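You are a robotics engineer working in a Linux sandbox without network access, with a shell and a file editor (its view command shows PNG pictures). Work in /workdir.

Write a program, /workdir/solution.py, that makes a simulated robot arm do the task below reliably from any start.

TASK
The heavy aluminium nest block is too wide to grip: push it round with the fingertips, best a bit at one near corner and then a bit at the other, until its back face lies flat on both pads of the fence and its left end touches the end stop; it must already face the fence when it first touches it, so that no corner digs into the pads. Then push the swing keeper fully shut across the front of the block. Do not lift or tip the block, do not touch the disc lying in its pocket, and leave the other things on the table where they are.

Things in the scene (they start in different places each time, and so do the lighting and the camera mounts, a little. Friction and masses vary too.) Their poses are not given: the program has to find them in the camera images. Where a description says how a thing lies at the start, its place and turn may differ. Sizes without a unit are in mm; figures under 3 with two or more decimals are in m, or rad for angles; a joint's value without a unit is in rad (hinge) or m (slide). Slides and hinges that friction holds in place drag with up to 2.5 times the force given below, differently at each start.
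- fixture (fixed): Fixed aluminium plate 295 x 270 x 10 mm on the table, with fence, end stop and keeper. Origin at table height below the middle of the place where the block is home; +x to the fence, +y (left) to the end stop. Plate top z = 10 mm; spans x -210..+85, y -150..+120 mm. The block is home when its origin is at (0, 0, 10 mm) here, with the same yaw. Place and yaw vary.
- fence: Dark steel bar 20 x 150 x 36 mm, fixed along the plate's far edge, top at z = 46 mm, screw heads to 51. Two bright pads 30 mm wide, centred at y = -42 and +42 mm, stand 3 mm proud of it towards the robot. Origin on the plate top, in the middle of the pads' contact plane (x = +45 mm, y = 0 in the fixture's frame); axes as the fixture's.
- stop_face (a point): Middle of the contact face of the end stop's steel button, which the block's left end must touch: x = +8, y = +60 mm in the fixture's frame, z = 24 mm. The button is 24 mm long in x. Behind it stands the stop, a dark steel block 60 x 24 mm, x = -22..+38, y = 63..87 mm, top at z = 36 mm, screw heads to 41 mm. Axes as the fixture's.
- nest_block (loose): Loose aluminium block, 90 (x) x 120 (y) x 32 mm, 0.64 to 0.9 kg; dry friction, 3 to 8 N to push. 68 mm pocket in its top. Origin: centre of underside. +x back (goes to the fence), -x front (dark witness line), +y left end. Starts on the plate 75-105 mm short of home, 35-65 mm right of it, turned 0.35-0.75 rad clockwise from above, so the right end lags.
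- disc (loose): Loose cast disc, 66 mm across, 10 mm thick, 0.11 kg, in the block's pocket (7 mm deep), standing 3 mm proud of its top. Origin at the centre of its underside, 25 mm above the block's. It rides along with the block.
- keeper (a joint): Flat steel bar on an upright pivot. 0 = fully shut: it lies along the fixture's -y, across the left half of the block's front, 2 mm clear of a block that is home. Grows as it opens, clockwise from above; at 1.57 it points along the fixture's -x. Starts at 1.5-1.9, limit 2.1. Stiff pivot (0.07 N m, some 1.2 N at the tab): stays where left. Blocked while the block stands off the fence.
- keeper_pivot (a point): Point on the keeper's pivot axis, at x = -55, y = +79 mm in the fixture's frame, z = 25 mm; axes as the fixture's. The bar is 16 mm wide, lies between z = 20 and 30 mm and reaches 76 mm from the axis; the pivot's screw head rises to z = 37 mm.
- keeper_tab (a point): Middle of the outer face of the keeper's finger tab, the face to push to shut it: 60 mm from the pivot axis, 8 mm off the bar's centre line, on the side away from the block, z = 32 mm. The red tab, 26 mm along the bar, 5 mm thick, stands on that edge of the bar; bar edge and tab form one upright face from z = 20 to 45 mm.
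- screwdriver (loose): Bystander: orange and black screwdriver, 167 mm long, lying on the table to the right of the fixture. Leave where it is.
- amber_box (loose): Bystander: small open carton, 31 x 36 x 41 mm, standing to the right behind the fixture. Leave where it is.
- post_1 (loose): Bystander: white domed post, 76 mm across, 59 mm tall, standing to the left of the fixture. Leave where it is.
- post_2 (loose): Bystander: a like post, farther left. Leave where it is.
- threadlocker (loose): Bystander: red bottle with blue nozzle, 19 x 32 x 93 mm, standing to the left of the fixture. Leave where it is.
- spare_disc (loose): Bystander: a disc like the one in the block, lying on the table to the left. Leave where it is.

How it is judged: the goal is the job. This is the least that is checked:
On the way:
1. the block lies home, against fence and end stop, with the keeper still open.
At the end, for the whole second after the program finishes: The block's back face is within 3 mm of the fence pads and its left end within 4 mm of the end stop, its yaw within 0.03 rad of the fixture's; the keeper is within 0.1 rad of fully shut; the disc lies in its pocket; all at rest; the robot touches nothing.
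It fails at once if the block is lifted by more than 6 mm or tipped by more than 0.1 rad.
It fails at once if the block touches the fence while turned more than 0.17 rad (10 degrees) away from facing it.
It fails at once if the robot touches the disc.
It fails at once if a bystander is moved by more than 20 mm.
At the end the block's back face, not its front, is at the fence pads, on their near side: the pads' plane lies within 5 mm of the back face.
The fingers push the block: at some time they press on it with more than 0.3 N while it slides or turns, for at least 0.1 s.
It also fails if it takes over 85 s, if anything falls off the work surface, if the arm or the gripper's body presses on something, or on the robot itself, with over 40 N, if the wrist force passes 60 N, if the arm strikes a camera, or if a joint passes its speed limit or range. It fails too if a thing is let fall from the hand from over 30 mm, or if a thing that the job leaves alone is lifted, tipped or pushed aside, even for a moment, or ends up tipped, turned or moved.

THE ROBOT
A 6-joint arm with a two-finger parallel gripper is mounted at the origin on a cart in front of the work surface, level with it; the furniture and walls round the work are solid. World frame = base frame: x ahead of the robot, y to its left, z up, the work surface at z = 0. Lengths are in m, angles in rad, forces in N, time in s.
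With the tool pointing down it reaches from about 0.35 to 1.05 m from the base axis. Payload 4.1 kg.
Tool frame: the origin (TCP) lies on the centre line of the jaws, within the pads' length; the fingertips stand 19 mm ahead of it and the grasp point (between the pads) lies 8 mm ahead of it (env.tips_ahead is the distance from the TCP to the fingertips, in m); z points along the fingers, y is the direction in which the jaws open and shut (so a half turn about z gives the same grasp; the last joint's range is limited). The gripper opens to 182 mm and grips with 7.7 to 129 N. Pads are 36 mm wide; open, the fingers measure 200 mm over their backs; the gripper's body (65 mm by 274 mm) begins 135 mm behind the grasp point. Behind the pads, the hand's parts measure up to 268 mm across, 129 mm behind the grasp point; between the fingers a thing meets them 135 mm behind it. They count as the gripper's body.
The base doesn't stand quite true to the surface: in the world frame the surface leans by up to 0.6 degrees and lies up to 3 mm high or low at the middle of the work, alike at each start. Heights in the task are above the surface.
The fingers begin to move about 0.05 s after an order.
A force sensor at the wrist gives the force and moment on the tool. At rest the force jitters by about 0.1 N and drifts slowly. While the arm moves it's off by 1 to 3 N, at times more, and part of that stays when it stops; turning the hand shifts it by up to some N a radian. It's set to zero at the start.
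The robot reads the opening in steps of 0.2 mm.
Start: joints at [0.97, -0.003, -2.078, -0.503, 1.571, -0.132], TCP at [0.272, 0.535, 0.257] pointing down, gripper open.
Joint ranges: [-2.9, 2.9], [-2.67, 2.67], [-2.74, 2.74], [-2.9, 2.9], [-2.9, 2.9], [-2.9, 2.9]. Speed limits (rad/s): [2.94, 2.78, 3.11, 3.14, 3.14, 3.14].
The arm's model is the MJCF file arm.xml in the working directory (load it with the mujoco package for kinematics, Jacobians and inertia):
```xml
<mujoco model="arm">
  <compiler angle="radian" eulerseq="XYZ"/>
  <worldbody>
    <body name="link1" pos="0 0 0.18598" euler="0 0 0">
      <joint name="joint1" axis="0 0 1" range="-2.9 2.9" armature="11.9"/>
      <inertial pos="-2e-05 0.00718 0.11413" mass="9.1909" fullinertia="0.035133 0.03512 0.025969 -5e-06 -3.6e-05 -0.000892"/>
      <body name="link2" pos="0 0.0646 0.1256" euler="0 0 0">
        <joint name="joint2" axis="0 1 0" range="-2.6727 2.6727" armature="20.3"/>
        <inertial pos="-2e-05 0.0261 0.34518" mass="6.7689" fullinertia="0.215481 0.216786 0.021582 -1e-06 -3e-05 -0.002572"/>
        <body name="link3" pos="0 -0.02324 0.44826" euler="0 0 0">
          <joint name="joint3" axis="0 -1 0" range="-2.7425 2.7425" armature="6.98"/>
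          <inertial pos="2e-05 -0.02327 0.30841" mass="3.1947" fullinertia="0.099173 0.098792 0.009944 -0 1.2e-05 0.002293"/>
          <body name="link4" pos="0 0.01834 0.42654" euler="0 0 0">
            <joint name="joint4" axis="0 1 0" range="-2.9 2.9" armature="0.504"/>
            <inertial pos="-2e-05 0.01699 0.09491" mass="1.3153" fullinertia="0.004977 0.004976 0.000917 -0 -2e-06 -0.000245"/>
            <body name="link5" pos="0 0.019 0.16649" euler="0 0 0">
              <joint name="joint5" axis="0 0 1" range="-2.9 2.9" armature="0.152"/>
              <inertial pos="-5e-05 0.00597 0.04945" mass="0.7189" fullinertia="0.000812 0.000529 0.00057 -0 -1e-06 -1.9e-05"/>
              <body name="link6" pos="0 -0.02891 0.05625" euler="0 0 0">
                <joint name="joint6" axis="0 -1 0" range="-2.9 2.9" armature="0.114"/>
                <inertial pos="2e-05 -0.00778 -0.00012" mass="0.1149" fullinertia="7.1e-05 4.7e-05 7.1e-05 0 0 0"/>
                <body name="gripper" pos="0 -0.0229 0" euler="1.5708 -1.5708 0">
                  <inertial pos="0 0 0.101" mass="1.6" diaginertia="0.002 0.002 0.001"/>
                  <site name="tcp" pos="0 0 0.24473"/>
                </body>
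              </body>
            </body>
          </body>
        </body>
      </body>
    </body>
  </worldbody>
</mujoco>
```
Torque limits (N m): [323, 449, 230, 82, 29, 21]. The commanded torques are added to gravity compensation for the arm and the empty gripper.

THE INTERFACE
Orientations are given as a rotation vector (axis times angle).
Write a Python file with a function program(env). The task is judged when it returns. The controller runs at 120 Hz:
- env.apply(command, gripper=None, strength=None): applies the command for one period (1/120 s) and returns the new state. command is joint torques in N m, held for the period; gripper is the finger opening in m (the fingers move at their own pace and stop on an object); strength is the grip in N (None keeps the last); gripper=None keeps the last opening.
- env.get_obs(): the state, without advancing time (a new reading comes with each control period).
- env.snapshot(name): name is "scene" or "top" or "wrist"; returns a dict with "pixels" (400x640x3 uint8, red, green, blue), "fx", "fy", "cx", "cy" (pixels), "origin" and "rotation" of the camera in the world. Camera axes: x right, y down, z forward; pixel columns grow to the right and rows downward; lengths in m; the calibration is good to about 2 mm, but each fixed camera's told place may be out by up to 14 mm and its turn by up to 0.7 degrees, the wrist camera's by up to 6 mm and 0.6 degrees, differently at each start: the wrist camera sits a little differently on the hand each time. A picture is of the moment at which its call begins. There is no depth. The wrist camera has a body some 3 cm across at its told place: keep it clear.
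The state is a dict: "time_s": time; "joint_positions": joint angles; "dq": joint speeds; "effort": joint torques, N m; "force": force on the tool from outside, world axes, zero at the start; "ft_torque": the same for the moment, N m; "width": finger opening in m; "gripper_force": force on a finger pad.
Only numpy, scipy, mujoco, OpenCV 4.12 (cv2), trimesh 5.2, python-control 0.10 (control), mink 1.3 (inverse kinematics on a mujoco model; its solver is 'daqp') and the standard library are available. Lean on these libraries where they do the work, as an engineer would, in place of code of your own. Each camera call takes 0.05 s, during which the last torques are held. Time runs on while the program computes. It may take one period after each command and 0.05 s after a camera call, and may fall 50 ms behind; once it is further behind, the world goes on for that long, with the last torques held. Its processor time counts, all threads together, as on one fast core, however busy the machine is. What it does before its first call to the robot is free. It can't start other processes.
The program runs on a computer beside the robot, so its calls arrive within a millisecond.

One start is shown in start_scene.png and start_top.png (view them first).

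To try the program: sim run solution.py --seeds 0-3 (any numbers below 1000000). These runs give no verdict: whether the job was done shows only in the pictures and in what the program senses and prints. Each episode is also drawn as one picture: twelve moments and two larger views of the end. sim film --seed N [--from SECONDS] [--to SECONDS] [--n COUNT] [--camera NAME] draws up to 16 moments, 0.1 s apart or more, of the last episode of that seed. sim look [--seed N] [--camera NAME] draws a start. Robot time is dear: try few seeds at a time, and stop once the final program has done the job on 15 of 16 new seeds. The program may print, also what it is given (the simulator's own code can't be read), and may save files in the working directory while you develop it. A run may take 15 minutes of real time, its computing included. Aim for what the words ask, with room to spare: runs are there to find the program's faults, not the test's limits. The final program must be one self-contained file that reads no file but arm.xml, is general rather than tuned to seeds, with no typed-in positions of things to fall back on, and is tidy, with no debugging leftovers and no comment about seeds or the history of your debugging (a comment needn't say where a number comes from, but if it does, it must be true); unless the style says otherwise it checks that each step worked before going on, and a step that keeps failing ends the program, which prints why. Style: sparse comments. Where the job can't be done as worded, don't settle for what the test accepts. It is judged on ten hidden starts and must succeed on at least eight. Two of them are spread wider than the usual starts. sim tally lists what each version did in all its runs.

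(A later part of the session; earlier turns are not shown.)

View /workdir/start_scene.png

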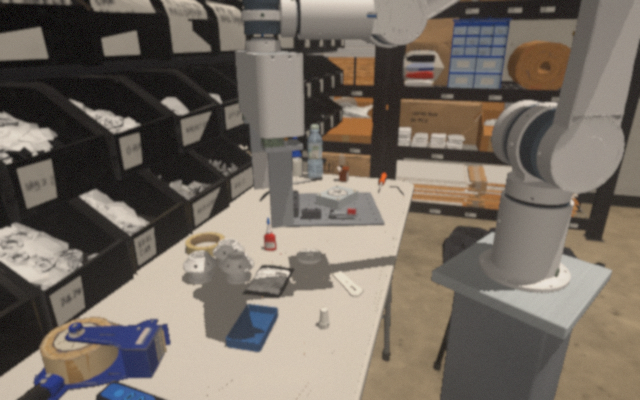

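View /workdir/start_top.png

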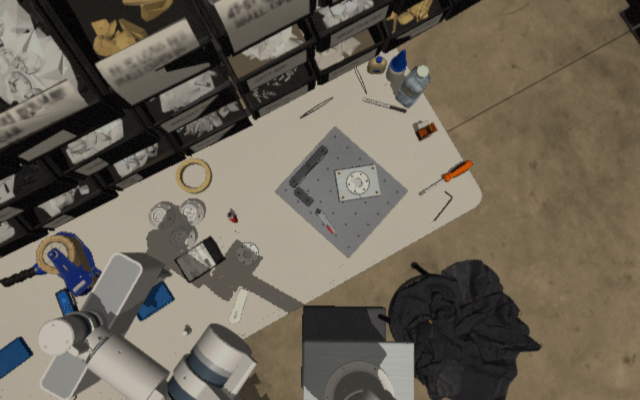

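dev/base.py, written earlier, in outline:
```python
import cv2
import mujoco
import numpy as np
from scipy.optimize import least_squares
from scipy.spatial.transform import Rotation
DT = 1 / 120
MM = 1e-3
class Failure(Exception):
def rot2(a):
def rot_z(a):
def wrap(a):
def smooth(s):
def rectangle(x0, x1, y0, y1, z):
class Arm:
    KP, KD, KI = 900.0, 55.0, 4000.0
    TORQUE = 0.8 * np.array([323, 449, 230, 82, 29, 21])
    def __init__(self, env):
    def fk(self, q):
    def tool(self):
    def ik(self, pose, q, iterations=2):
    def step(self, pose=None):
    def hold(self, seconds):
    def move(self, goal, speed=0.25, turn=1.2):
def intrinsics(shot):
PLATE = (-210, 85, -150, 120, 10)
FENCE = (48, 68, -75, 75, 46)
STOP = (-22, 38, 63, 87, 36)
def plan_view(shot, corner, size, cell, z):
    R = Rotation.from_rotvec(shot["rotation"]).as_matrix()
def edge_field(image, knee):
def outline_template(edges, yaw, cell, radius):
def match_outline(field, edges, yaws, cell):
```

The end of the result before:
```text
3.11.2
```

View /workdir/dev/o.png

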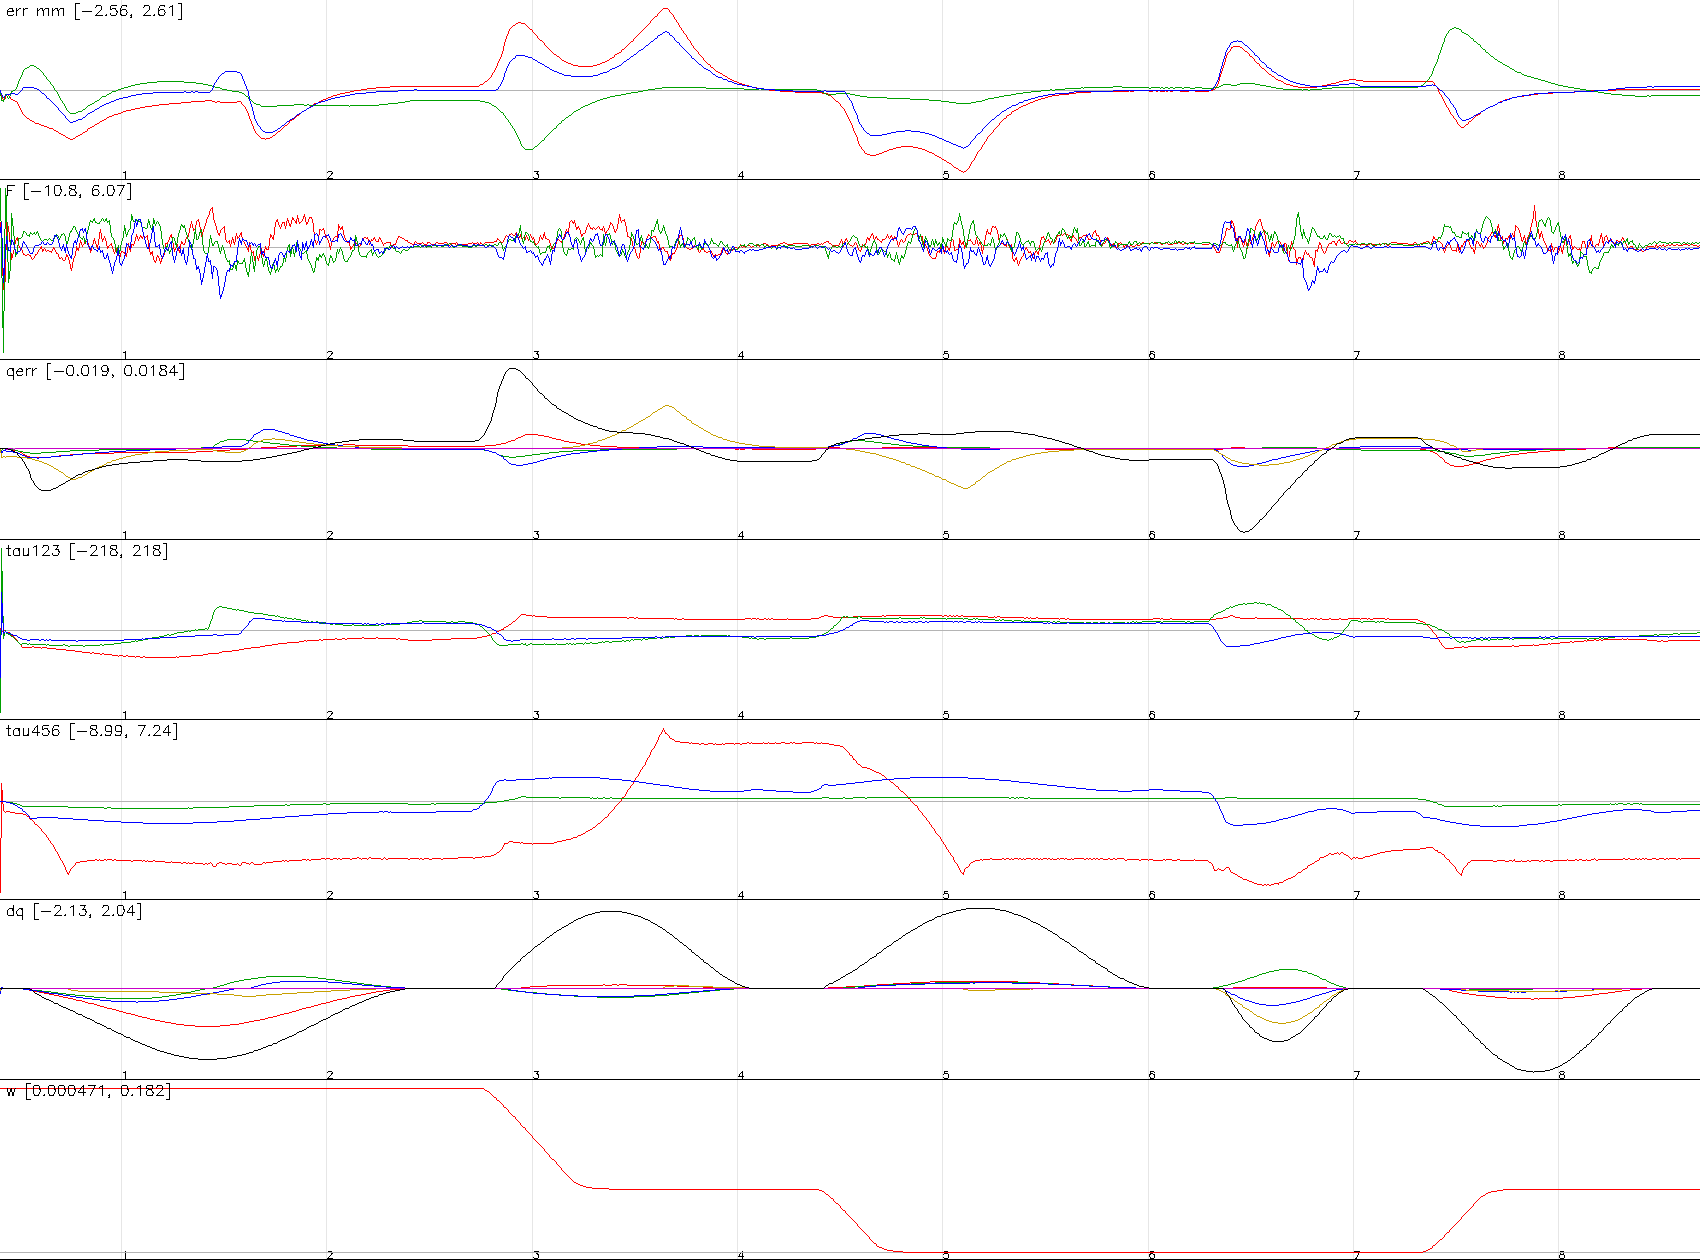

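```bash
cd /workdir; cat > dev/t3.py <<'E'
import sys,pickle,glob; sys.path.insert(0,'dev')
from base import *
np.set_printoptions(precision=3,suppress=True)
class E:
    def get_obs(s): return dict(joint_positions=np.array([0.97,-0.003,-2.078,-0.503,1.571,-0.132]))
for f in sorted(glob.glob('data/p1*')):
    L=pickle.load(open(f,'rb'))['log']; a=Arm(E()); q=a.q; R=[]
    for i in range(len(L)-1):
        q=a.ik(L[i,1:5],q); a.data.qpos[:]=q; a.data.qvel[:]=L[i,27:33]; mujoco.mj_forward(a.model,a.data)
        t=np.zeros(6); mujoco.mj_mulM(a.model,a.data,t,(L[i+1,27:33]-L[i,27:33])/DT)
        R.append(L[i+1,21:27]-t-a.data.qfrc_bias)
    R=np.array(R); V=L[:-1,27:33]
    for j in (0,1,2,3,5):
        m=abs(V[:,j])>.02; A=np.c_[np.sign(V[m,j]),V[m,j],np.ones(m.sum())]; c=np.linalg.lstsq(A,R[m,j])[0]; print(j,c,np.std(A@c-R[m,j]).round(2))
    print('first',L[:6,28],L[:6,22])
E
python dev/t3.py
cat > dev/vis.py <<'E'


def sample_edges(edges, spacing=0.005):
    """Points along straight edges, each with a second point just ahead of it: (n, 2, 3)."""
    samples = []
    for a, b in edges:
        length = np.linalg.norm(b - a)
        for s in np.arange(0.003, length - 0.002, spacing):
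            samples.append([a + (b - a) * s / length, a + (b - a) * (s + MM) / length])
    return np.array(samples)


FIXTURE_EDGES = np.concatenate([sample_edges(rectangle(*PLATE), 0.008),
                                sample_edges(rectangle(*FENCE) + rectangle(*STOP))])
BLOCK_EDGES = sample_edges(rectangle(-45, 45, -60, 60, 42), 0.003)


def placed(points, pose):
    return points @ rot_z(pose[2]).T + [pose[0], pose[1], 0]


def bilinear(image, uv):
    uv = uv.astype(np.float32)
    return cv2.remap(image, uv[..., 0], uv[..., 1], cv2.INTER_LINEAR)


class View:
    """A wrist picture. `frame` is the fixture's pose, `mount` the correction to the told camera pose."""

    def __init__(self, shot, opening):
        self.pixels = shot["pixels"]
        self.K = intrinsics(shot)
        self.origin = np.array(shot["origin"])
        self.R = Rotation.from_rotvec(shot["rotation"]).as_matrix()
        self.image = cv2.GaussianBlur(np.log(self.pixels[:HAND_ROW + 10].astype(np.float32) + 10), (0, 0), 0.7)
        self.finger = self.K[0, 0] * opening / 2 / FINGER_RANGE

    def camera(self, frame, mount):
        """Camera origin and rotation in the fixture's frame."""
        F = Rotation.from_rotvec([frame[3], frame[4], 0]).as_matrix() @ rot_z(frame[5])
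        origin = self.origin + self.R @ mount[:3]
        return F.T @ (origin - frame[:3]), F.T @ self.R @ Rotation.from_rotvec(mount[3:]).as_matrix()

    def project(self, points, frame, mount):
        origin, R = self.camera(frame, mount)
        h = (points - origin) @ (R @ self.K.T)
        return h[..., :2] / h[..., 2:]

    def clear(self, uv):
        """Which pixels lie in the picture and cannot be hidden by the hand."""
        u, v = uv[..., 0], uv[..., 1]
        side = np.abs(u - self.K[0, 2] - FINGER_COLUMN) - self.finger
        finger = (v > FINGER_ROW) & (side > -18) & (side < 28 + 2 * (v - FINGER_ROW))
        return (u > 6) & (u < self.pixels.shape[1] - 7) & (v > 6) & (v < HAND_ROW) & ~finger

    def edge_scores(self, models, frame, mount):
        """For each placing of a model, the mean agreement of the picture's edges with its own."""
        if not hasattr(self, "field"):
            self.field = cv2.GaussianBlur(edge_field(self.image, 0.015), (0, 0), 1.5)
        uv = self.project(models, frame, mount)
        t = uv[..., 1, :] - uv[..., 0, :]
        angle = 2 * np.arctan2(t[..., 1], t[..., 0])
        field = bilinear(self.field, uv[..., 0, :])
        return -((field[..., 0] * np.cos(angle) + field[..., 1] * np.sin(angle)) * self.clear(uv[..., 0, :])).mean(-1)

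    def search(self, model, frame, mount, middle, reach, turn, step=0.003, turn_step=0.03):
        """Best planar pose of a model on a grid round `middle`."""
        line = np.arange(-reach, reach + step / 2, step)
        shifts = np.stack(np.meshgrid(line, line, [0]), -1).reshape(-1, 1, 1, 3)
        best = (-np.inf, None)
        for yaw in middle[2] + np.arange(-turn, turn + turn_step / 2, turn_step):
            scores = self.edge_scores(placed(model, [*middle[:2], yaw]) + shifts, frame, mount)
            i = scores.argmax()
            if scores[i] > best[0]:
                best = (scores[i], np.array([*(middle[:2] + shifts[i, 0, 0, :2]), yaw]))
        return best[1]

    def match_edges(self, model, frame, mount, reach):
        """For model points in view, the nearby image edge: (indices, pixels, normals, count in view)."""
        uv = self.project(model, frame, mount)
        index = np.flatnonzero(self.clear(uv[:, 0]))
        at, tangent = uv[index, 0], uv[index, 1] - uv[index, 0]
        tangent /= np.linalg.norm(tangent, axis=1, keepdims=True)
        normal = tangent @ rot2(np.pi / 2)
        offsets = np.arange(-reach - 1, reach + 1.1, 0.5)
        lines = at[:, None] + offsets[:, None] * normal[:, None]
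        profile = np.mean([bilinear(self.image, lines + s * tangent[:, None]) for s in (-1.5, 0, 1.5)], axis=0)
        contrast = np.sqrt(((profile[:, 2:] - profile[:, :-2]) ** 2).mean(2))
        before, peak, after = contrast[:, :-2], contrast[:, 1:-1], contrast[:, 2:]
        offsets = offsets[2:-2]
        merit = np.where((peak > before) & (peak >= after), peak, 0) * np.exp(-(offsets / reach) ** 2)
        k = (np.arange(len(index)), merit.argmax(1))
        good = merit[k] > 0.012
        bend = np.maximum(2 * peak[k] - before[k] - after[k], 1e-9)
        shift = offsets[k[1]] + 0.25 * (after[k] - before[k]) / bend
        return index[good], (at + shift[:, None] * normal)[good], normal[good], len(index)

    def edge_errors(self, model, match, frame, mount):
        index, pixels, normal, _ = match
        return ((self.project(model[index, 0], frame, mount) - pixels) * normal).sum(1)


HAND_ROW, FINGER_ROW, FINGER_COLUMN, FINGER_RANGE = 236, 190, -11, 0.248


def fit_fixture(views, xy, yaw):
    """Fixture frame (x, y, z, tilt, tilt, yaw) and camera mount error from views with the hand turned differently."""
    frame, mount = np.array([*xy, 0, 0, 0, yaw]), np.zeros(6)
    starts = []
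    for view in views:
        pose = view.search(FIXTURE_EDGES[::2], frame, mount, np.zeros(3), 0.039, 0.06)
        starts.append(frame + [*rot2(yaw) @ pose[:2], 0, 0, 0, pose[2]])
    for i, view in enumerate(views):
        for reach in (5, 3):
            match = view.match_edges(FIXTURE_EDGES, starts[i], mount, reach)
            guess = starts[i]
            starts[i] = least_squares(lambda f: np.r_[view.edge_errors(FIXTURE_EDGES, match, f, mount), (f - guess) * 50],
                                      guess, loss="cauchy", x_scale=0.01, max_nfev=10).x
    matches = [view.match_edges(FIXTURE_EDGES, start, mount, 2) for view, start in zip(views, starts)]
    prior = np.array([0, 0, 1 / 0.002, 1 / 0.006, 1 / 0.006, 0] + [1 / 0.004] * 3 + [1 / 0.006] * 3)

    def errors(x):
        return np.concatenate([v.edge_errors(FIXTURE_EDGES, m, x[:6], x[6:]) for v, m in zip(views, matches)])

    x = np.r_[np.mean(starts, axis=0), mount]
    for loss in ("soft_l1", "cauchy"):
        x = least_squares(lambda x: np.r_[errors(x), prior * x], x, loss=loss, f_scale=0.5, x_scale=0.01, max_nfev=20).x
        matches = [view.match_edges(FIXTURE_EDGES, x[:6], x[6:], 2) for view in views]
    return x[:6], x[6:], np.sum(np.abs(errors(x)) < 1) / sum(m[3] for m in matches)


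def fit_block(view, frame, mount, guess, reach, turn):
    """Block pose in the fixture's frame and the share of its outline that was found."""
    pose = view.search(BLOCK_EDGES[::2], frame, mount, guess, reach, turn, step=0.002 if reach < 0.03 else 0.003, turn_step=0.04)
    for pixels in (4, 2, 2):
        match = view.match_edges(placed(BLOCK_EDGES, pose), frame, mount, pixels)
        fit = least_squares(lambda p: view.edge_errors(placed(BLOCK_EDGES, p), match, frame, mount),
                            pose, loss="cauchy", f_scale=0.5, x_scale=0.01, max_nfev=10)
        pose = fit.x
    return pose, np.sum(np.abs(fit.fun) < 1) / len(BLOCK_EDGES)


def keeper_angle(view, frame, mount):
    r, g, b = np.moveaxis(view.pixels.astype(float), 2, 0)
    v, u = np.nonzero((r > 2 * g) & (r > 2 * b) & (r > 35))
    origin, R = view.camera(frame, mount)
    rays = np.c_[u, v, np.ones(len(u))] @ (R @ np.linalg.inv(view.K)).T
    spoke = (origin + rays * (0.042 - origin[2]) / rays[:, 2:])[:, :2] - [-.055,.079]
    spoke = spoke[np.abs(np.linalg.norm(spoke, axis=1) - 0.06) < 0.02]
    x, y = np.median(spoke, axis=0)
    return np.arctan2(-x, -y) - np.arctan2(5.5, 60), len(spoke)
E
cat dev/base.py dev/vis.py > dev/bv.py
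cat > dev/t4.py <<'E'
import sys,pickle,glob,time; sys.path.insert(0,'dev')
from bv import *
np.set_printoptions(precision=4,suppress=True,linewidth=150)
rows=[]
for f in sorted(glob.glob('data/p1*')):
    d=pickle.load(open(f,'rb')); V=[View(s[0],s[3]) for s in d['S']]
    for sub in ([0,1,2],[0,2,4],[0,1,3],[0,1,2,3,4]):
        t=time.time(); fr,mo,q=fit_fixture([V[i] for i in sub],d['xy'],d['yaw']); print(sub,fr,mo,round(q,2),round(time.time()-t,2))
    col=[]
    for v in V:
        t=time.time(); p,q=fit_block(v,fr,mo,np.array([-.09,-.05,-.55]),.042,.48); 
        try: k=keeper_angle(v,fr,mo)
        except: k=0
        print('  ',p,round(q,2),round(time.time()-t,2),k)
        im=cv2.resize(v.pixels[:260,100:540,::-1],None,fx=2,fy=2,interpolation=cv2.INTER_CUBIC)
        for M in (FIXTURE_EDGES,placed(BLOCK_EDGES,p)):
            uv=v.project(M[:,0],fr,mo)
            for u,c in zip(uv,v.clear(uv)): cv2.circle(im,np.rint((u-[100,0])*2+.5).astype(int),1,(0,255,0) if c else (0,0,255),-1)
        col.append(im)
    rows.append(np.hstack([col[0],col[3]]))
cv2.imwrite('dev/o.png',np.vstack(rows))
E
OMP_NUM_THREADS=1 python dev/t4.py
```

View /workdir/dev/o.png

```text
0 [29.875 35.058 -0.015] 1.14
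1 [23.53  30.599 -0.019] 2.13
2 [18.467 17.137  0.066] 0.95
3 [5.754 2.363 0.016] 0.31
5 [ 1.189  0.506 -0.   ] 0.01
first [-0.075  0.019 -0.    -0.001 -0.     0.001] [-217.592  217.998  -23.309   -1.068   -9.095  -12.391]
0 [29.887 35.024 -0.019] 1.15
1 [23.818 30.086  0.055] 2.09
2 [18.549 16.75   0.023] 0.87
3 [ 2.87   2.362 -2.87 ] 0.33
5 [1.189 0.506 0.   ] 0.01
first [-0.077  0.019 -0.001  0.    -0.     0.   ] [-217.114  219.144  -22.962    1.164   -9.395  -10.519]
0 [29.868 35.064 -0.011] 1.11
1 [24.024 29.765  0.061] 2.05
2 [18.571 16.552 -0.057] 0.91
3 [5.782 2.361 0.041] 0.32
5 [1.189 0.506 0.   ] 0.01
first [-0.075  0.02  -0.001 -0.     0.001  0.   ] [-217.16   217.781  -24.664    0.661   -7.555  -10.772]
[0, 1, 2] [ 0.5954  0.1817 -0.0003  0.0152 -0.0104  0.657 ] [-0.0023  0.0011 -0.0024  0.0021  0.0023  0.0003] 0.94 0.31
[0, 2, 4] [ 0.5953  0.1818 -0.0003  0.0147 -0.0105  0.6575] [-0.003   0.0019 -0.0023  0.0041  0.0038  0.0002] 0.94 0.27
[0, 1, 3] [ 0.5955  0.1815 -0.0003  0.0141 -0.0076  0.6569] [-0.0013  0.0012 -0.0028  0.0015  0.0002  0.0003] 0.97 0.27
[0, 1, 2, 3, 4] [ 0.5955  0.1817 -0.0003  0.0123 -0.0092  0.6553] [-0.002   0.0024 -0.0024  0.0049  0.0013  0.002 ] 0.96 0.43
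   [-0.0863 -0.054  -0.8496] 0.88 0.19 (np.float64(1.6664693531564796), 168)
   [-0.086  -0.0539 -0.848 ] 0.82 0.18 (np.float64(1.6732825521174068), 134)
   [-0.0861 -0.0542 -0.8486] 0.99 0.2 (np.float64(1.6636968121113724), 134)
   [-0.0859 -0.0538 -0.8516] 0.63 0.2 (np.float64(1.6545589154873819), 84)
   [-0.0861 -0.0538 -0.8475] 0.65 0.2 (np.float64(1.66222478753015), 332)
[0, 1, 2] [0.6466 0.11   0.0003 0.0017 0.0142 0.6446] [-0.0037 -0.0009  0.001   0.0127 -0.0058 -0.0003] 0.74 0.29
[0, 2, 4] [ 0.6454  0.11    0.0003  0.0064 -0.0044  0.6415] [-0.0081 -0.0025  0.003   0.0127  0.0032  0.0013] 0.7 0.25
[0, 1, 3] [0.644  0.1131 0.0002 0.0016 0.0024 0.7084] [ 0.0002 -0.0038  0.0005  0.004  -0.0009 -0.0707] 0.79 0.25
[0, 1, 2, 3, 4] [ 0.6479  0.1109 -0.0002  0.0035  0.0001  0.6321] [-0.0011 -0.0053 -0.0028  0.0004 -0.0124  0.0038] 0.92 0.39
   [-0.1005 -0.0371 -0.8681] 0.99 0.18 (np.float64(1.7599955052290372), 182)
   [-0.1005 -0.0372 -0.8689] 0.79 0.19 (np.float64(1.7616659922980287), 145)
   [-0.1008 -0.0372 -0.8694] 1.0 0.19 (np.float64(1.753745495353929), 151)
   [-0.101  -0.0375 -0.8688] 1.0 0.19 (np.float64(1.714906173278324), 59)
   [-0.1002 -0.0374 -0.8668] 0.68 0.19 (np.float64(1.7509476943547375), 346)
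[0, 1, 2] [ 0.6532  0.0633  0.0002  0.0127 -0.0101  0.7285] [-0.0043 -0.0019  0.0046  0.0029  0.0035  0.0003] 0.96 0.25
[0, 2, 4] [ 0.6526  0.0632 -0.0001 -0.0454 -0.0005  0.7194] [-0.0039 -0.1011 -0.0141 -0.2311  0.0002  0.0226] 0.3 0.27
[0, 1, 3] [ 0.6533  0.0632  0.0003  0.0116 -0.0091  0.7279] [-0.0034 -0.0019  0.0044  0.0026  0.0015  0.0002] 0.94 0.25
[0, 1, 2, 3, 4] [ 0.6533  0.0632  0.0003  0.0106 -0.0089  0.7272] [-0.0034 -0.0016  0.0043  0.0034  0.0014  0.0012] 0.94 0.39
   [-0.0748 -0.0461 -0.7888] 0.98 0.18 (np.float64(1.4979660869439095), 194)
   [-0.0747 -0.0461 -0.7888] 0.85 0.18 (np.float64(1.5010714540524557), 161)
   [-0.0748 -0.0461 -0.7879] 1.0 0.18 (np.float64(1.4960692139108305), 163)
   [-0.075  -0.0466 -0.7871] 0.88 0.18 (np.float64(1.4486544612380496), 54)
   [-0.0746 -0.0461 -0.7874] 0.74 0.18 (np.float64(1.4926916176745049), 401)
```

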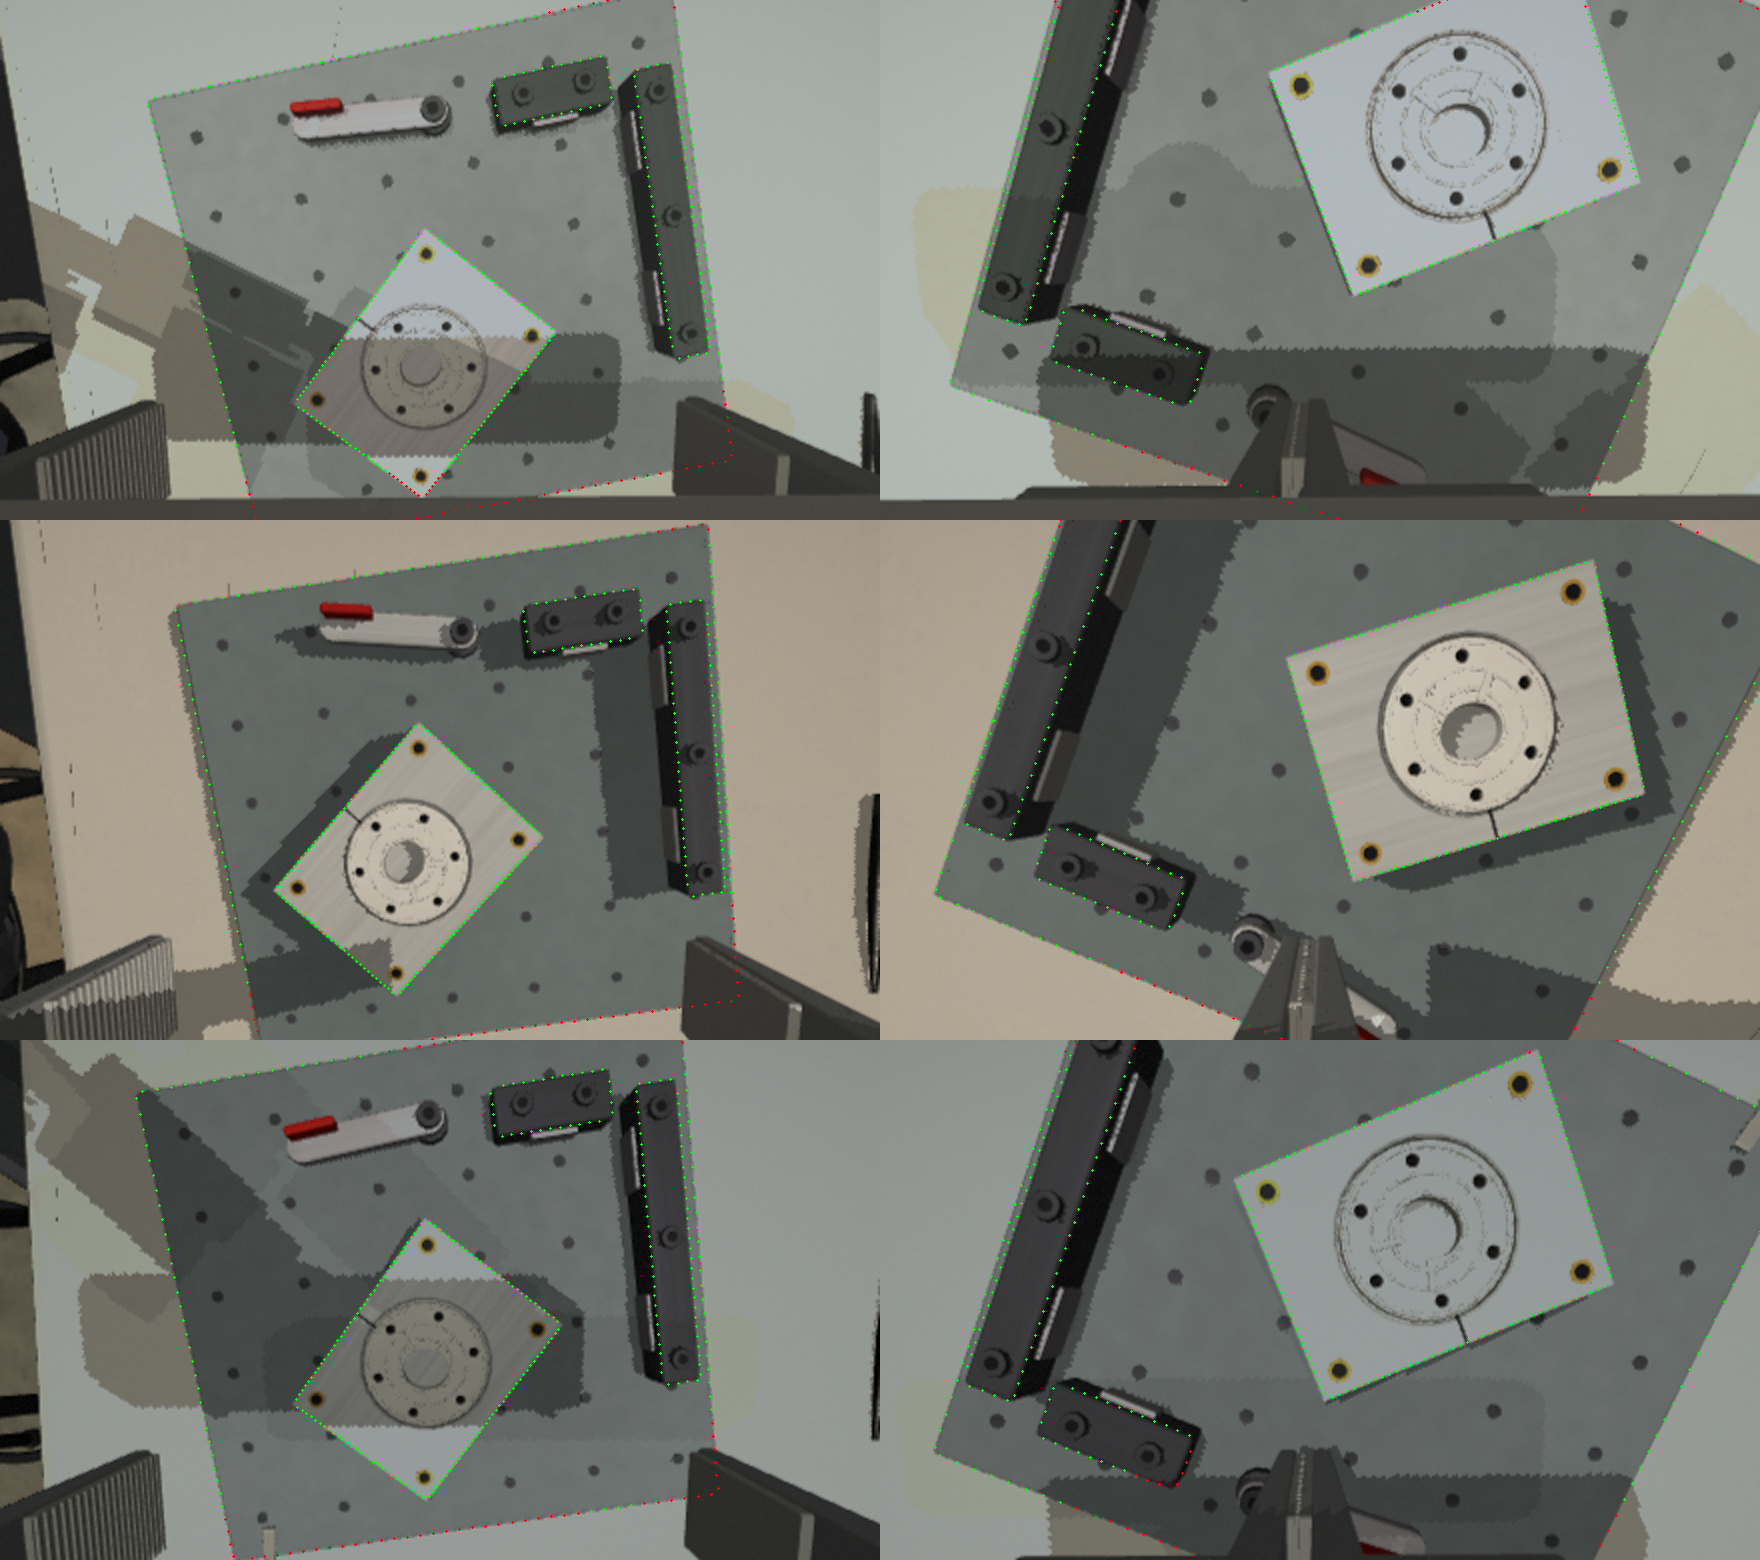

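```bash
cd /workdir; cat > dev/t5.py <<'E'
import sys,pickle,glob,time; sys.path.insert(0,'dev')
from bv import *
np.set_printoptions(precision=4,suppress=True,linewidth=170)
ids=np.concatenate([np.full(len(sample_edges([e],sp)),i) for i,(e,sp) in enumerate([(e,.008) for e in rectangle(*PLATE)]+[(e,.005) for e in rectangle(*FENCE)+rectangle(*STOP)])])
for f in sorted(glob.glob('data/p1*')):
    d=pickle.load(open(f,'rb')); V=[View(s[0],s[3]) for s in d['S']]
    fr,mo,q=fit_fixture(V,d['xy'],d['yaw'])
    bp,_=fit_block(V[2],fr,mo,np.array([-.09,-.05,-.55]),.042,.48)
    for mode in ([0,0,0,0],[1,0,0,0],[1,1,0,0],[1,1,1,1]):
        x=np.r_[fr,mo,bp,0,0,0,0]
        for it in range(4):
            def model(x): return np.concatenate([FIXTURE_EDGES,placed(BLOCK_EDGES,x[12:15])])
            for v in V:
                def proj(points,frame,mount,v=v):
                    o,R=v.camera(frame,mount); h=(points-o)@R; n=h[...,:2]/h[...,2:]
                    return n*(1+EX[0]*(n**2).sum(-1,keepdims=True))*(1+EX[1])*v.K[0,0]+v.K[:2,2]+EX[2:]*300
                v.project=proj
            EX=x[15:]*mode
            M=[v.match_edges(model(x),x[:6],x[6:12],3) for v in V]
            def err(x):
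                global EX; EX=x[15:]*mode
                return np.concatenate([v.edge_errors(model(x),m,x[:6],x[6:12]) for v,m in zip(V,M)])
            r=least_squares(lambda x:np.r_[err(x),x[2]*500,x[6:12]*20,x[15:]],x,loss='cauchy',f_scale=.5,x_scale=.01); x=r.x
        print(mode,x,round(r.cost,1))
        if mode==[0,0,0,0] or mode==[1,1,1,1]:
          err(x)
          for v,m in zip(V,M):
            e=v.edge_errors(model(x),m,x[:6],x[6:12]); I=np.r_[ids,np.repeat([12,13,14,15],[29,39,29,39])][m[0]]
            print('    ',' '.join('%5.2f'%np.median(e[I==k]) if (I==k).any() else '    -' for k in range(16)))
E
OMP_NUM_THREADS=1 python dev/t5.py
```

```text
[0, 0, 0, 0] [ 0.5955  0.1816 -0.      0.0066 -0.012   0.6538 -0.0015  0.0023 -0.0027  0.0044  0.0002  0.0028 -0.086  -0.0543 -0.8488  0.      0.      0.      0.    ] 67.9
         -  0.31  0.11 -0.24  0.31 -0.67 -0.50  0.02 -0.16  0.53 -0.36  1.79  0.29  0.11  0.09  0.11
     -0.03     -  0.15     -  1.22     - -0.43  0.33 -0.15  0.43 -0.14 -0.45  0.28  0.16  0.25  0.09
     -0.40  0.19  0.15 -0.12  0.16 -0.69 -0.44  0.06 -0.44  0.27     -     -  0.34  0.08  0.31  0.00
      0.42  0.09 -0.01 -0.40     - -1.05 -0.44  0.07  0.00  0.55 -0.29  1.69  0.57  0.24  0.16  0.22
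     -0.32     - -0.00     -     -     -     -     -  0.01     - -0.50 -0.20  0.50  0.05  0.11  0.50
[1, 0, 0, 0] [ 0.5956  0.1814  0.      0.0073 -0.0127  0.6516 -0.0015  0.0018 -0.002   0.0033 -0.0003  0.0046 -0.086  -0.0543 -0.8481 -0.0086  0.      0.      0.    ] 67.6
[1, 1, 0, 0] [ 0.5956  0.1814  0.      0.0073 -0.0128  0.6515 -0.0015  0.0019 -0.0024  0.0036 -0.0003  0.0048 -0.086  -0.0543 -0.8481 -0.0082  0.0012  0.      0.    ] 67.1
[1, 1, 1, 1] [ 0.5956  0.1813  0.      0.0101 -0.0122  0.6509 -0.0016  0.002  -0.0017 -0.005  -0.0029  0.0049 -0.0859 -0.0541 -0.8472 -0.0184 -0.0001 -0.0035  0.011 ] 64.8
         -  0.30  0.06 -0.29 -0.13 -0.74 -0.35  0.09 -0.15  0.39 -0.35  1.74  0.19  0.07  0.09  0.02
     -0.11     -  0.05     -  0.88     - -0.34  0.34 -0.01  0.51 -0.14  0.87  0.18  0.10  0.16 -0.04
     -0.18  0.21  0.07 -0.16  0.11 -0.61 -0.39  0.07 -0.47  0.15     -     -  0.27 -0.02  0.24  0.01
      2.26  0.24 -0.03 -0.14     - -0.88 -0.38  0.04 -0.04  0.52 -0.36  1.75  0.72  0.14  0.20  0.14
     -0.42     -  0.09     -     -     -     -     - -0.08     - -0.40 -0.48  0.49 -0.02  0.10  0.31
[0, 0, 0, 0] [ 0.6476  0.1113  0.      0.0012  0.0009  0.6375 -0.0019 -0.0042 -0.0024  0.0031 -0.0096 -0.0009 -0.1007 -0.0372 -0.869   0.      0.      0.      0.    ] 59.7
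         -  0.05 -0.11 -0.02  0.32 -1.19 -0.09  0.08 -0.18  0.04 -0.07 -0.72  0.11  0.18  0.19  0.17
     -0.17     - -0.05     -  1.22     - -0.28 -0.07 -0.39  0.19  0.00 -0.06  0.18  0.20  0.11  0.17
     -0.08 -0.03 -0.32 -0.03  0.21 -1.19  0.07  0.15 -0.27  2.56     -     -  0.20  0.21  0.13  0.18
     -1.52 -0.15  0.06 -0.46     -  0.60  0.02  0.02 -0.31 -0.19  0.04 -0.95  0.14  0.14  0.02  0.38
     -0.53     - -0.44     -     -     -     -     - -0.24     - -0.13 -0.86  0.33  0.16  0.03  0.37
[1, 0, 0, 0] [ 0.6477  0.1111 -0.      0.0018 -0.0014  0.6344 -0.0019 -0.0048 -0.0014  0.0015 -0.0103  0.0015 -0.1006 -0.0372 -0.8681 -0.0122  0.      0.      0.    ] 55.6
[1, 1, 0, 0] [ 0.6477  0.1111 -0.      0.0023 -0.0017  0.6347 -0.0019 -0.0052  0.0004  0.0004 -0.0102  0.0011 -0.1006 -0.0372 -0.8678 -0.0135 -0.0052  0.      0.    ] 54.5
[1, 1, 1, 1] [ 0.6476  0.1111  0.      0.0035 -0.0009  0.6367 -0.0021 -0.0047  0.0003 -0.0112 -0.01   -0.0006 -0.1006 -0.037  -0.8675 -0.0226 -0.0058 -0.0008  0.0156] 48.8
         -  0.22 -0.11  0.06 -0.00 -1.04  0.19 -0.02 -0.15  0.01 -0.01 -0.72  0.11  0.12  0.11  0.12
     -0.12     -  0.02     -  0.81     - -0.21  0.03 -0.36  0.17  0.02 -0.14  0.16  0.18  0.08  0.09
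     -0.05  0.11 -0.18  0.06  0.17 -1.04  0.04  0.04 -0.25  2.75     -     -  0.10  0.10  0.07  0.06
      0.14 -0.08  0.01 -0.09     -  0.63 -0.08  0.13 -0.22 -0.09 -0.10 -1.07  0.12 -0.04  0.09  0.11
     -0.47     - -0.25     -     -     -     -     - -0.18     - -0.31 -0.92  0.27  0.03  0.00  0.11
[0, 0, 0, 0] [ 0.6532  0.0632  0.      0.0064 -0.0136  0.7257 -0.0035 -0.0013  0.0051  0.0048  0.0016  0.0016 -0.0746 -0.0465 -0.7871  0.      0.      0.      0.    ] 66.2
     -0.31  0.29  0.08 -0.32  0.27 -0.71 -0.62  0.02 -0.02  0.68 -0.34  1.32  0.19  0.18  0.17  0.21
     -0.12     -  0.07     -  0.60     - -0.19  0.01  0.04  0.37 -0.30  1.26  0.19  0.20  0.16  0.23
     -0.20  0.16     - -0.14  0.14 -0.58     -  0.03     -     -     -     -  0.22  0.22  0.21  0.14
     -0.07  0.02 -0.12 -0.54     - -1.15 -0.46  0.07 -0.17  0.71 -0.36     -  0.42  0.26  0.35  0.35
     -0.50     - -0.03     -     -     -     -     - -0.01     - -0.57  0.60  0.51  0.12  0.08  0.42
[1, 0, 0, 0] [ 0.6533  0.0631  0.      0.0078 -0.0133  0.7232 -0.0035 -0.0019  0.0059  0.0032  0.001   0.0046 -0.0746 -0.0463 -0.7872 -0.0111  0.      0.      0.    ] 63.6
[1, 1, 0, 0] [ 0.6533  0.063   0.      0.008  -0.0131  0.723  -0.0035 -0.0021  0.0068  0.0026  0.001   0.0049 -0.0746 -0.0463 -0.7872 -0.012  -0.0027  0.      0.    ] 63.5
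[1, 1, 1, 1] [ 0.6533  0.063   0.      0.012  -0.0107  0.7235 -0.0037 -0.0019  0.0071 -0.007  -0.0026  0.0036 -0.0745 -0.0461 -0.7864 -0.0208 -0.0033 -0.0053  0.0126] 56.2
     -0.36  0.27  0.30 -0.17 -0.21 -0.78 -0.39  0.07 -0.02  0.46 -0.39  1.32  0.14  0.17  0.13  0.08
     -0.10     -  0.05     -  0.17     - -0.05  0.06  0.00  0.54 -0.28  0.99  0.14  0.12  0.05  0.06
     -0.06  0.37     - -0.12 -0.06 -0.49     -  0.07     -     -     -     -  0.08  0.07  0.11  0.08
      1.01  0.21 -0.26 -0.21     - -0.96 -0.42  0.07 -0.10  0.76 -0.47     -  0.28  0.08  0.30  0.13
     -0.56     -  0.10     -     -     -     -     - -0.06     - -0.45  1.08  0.26 -0.01  0.09  0.06
```

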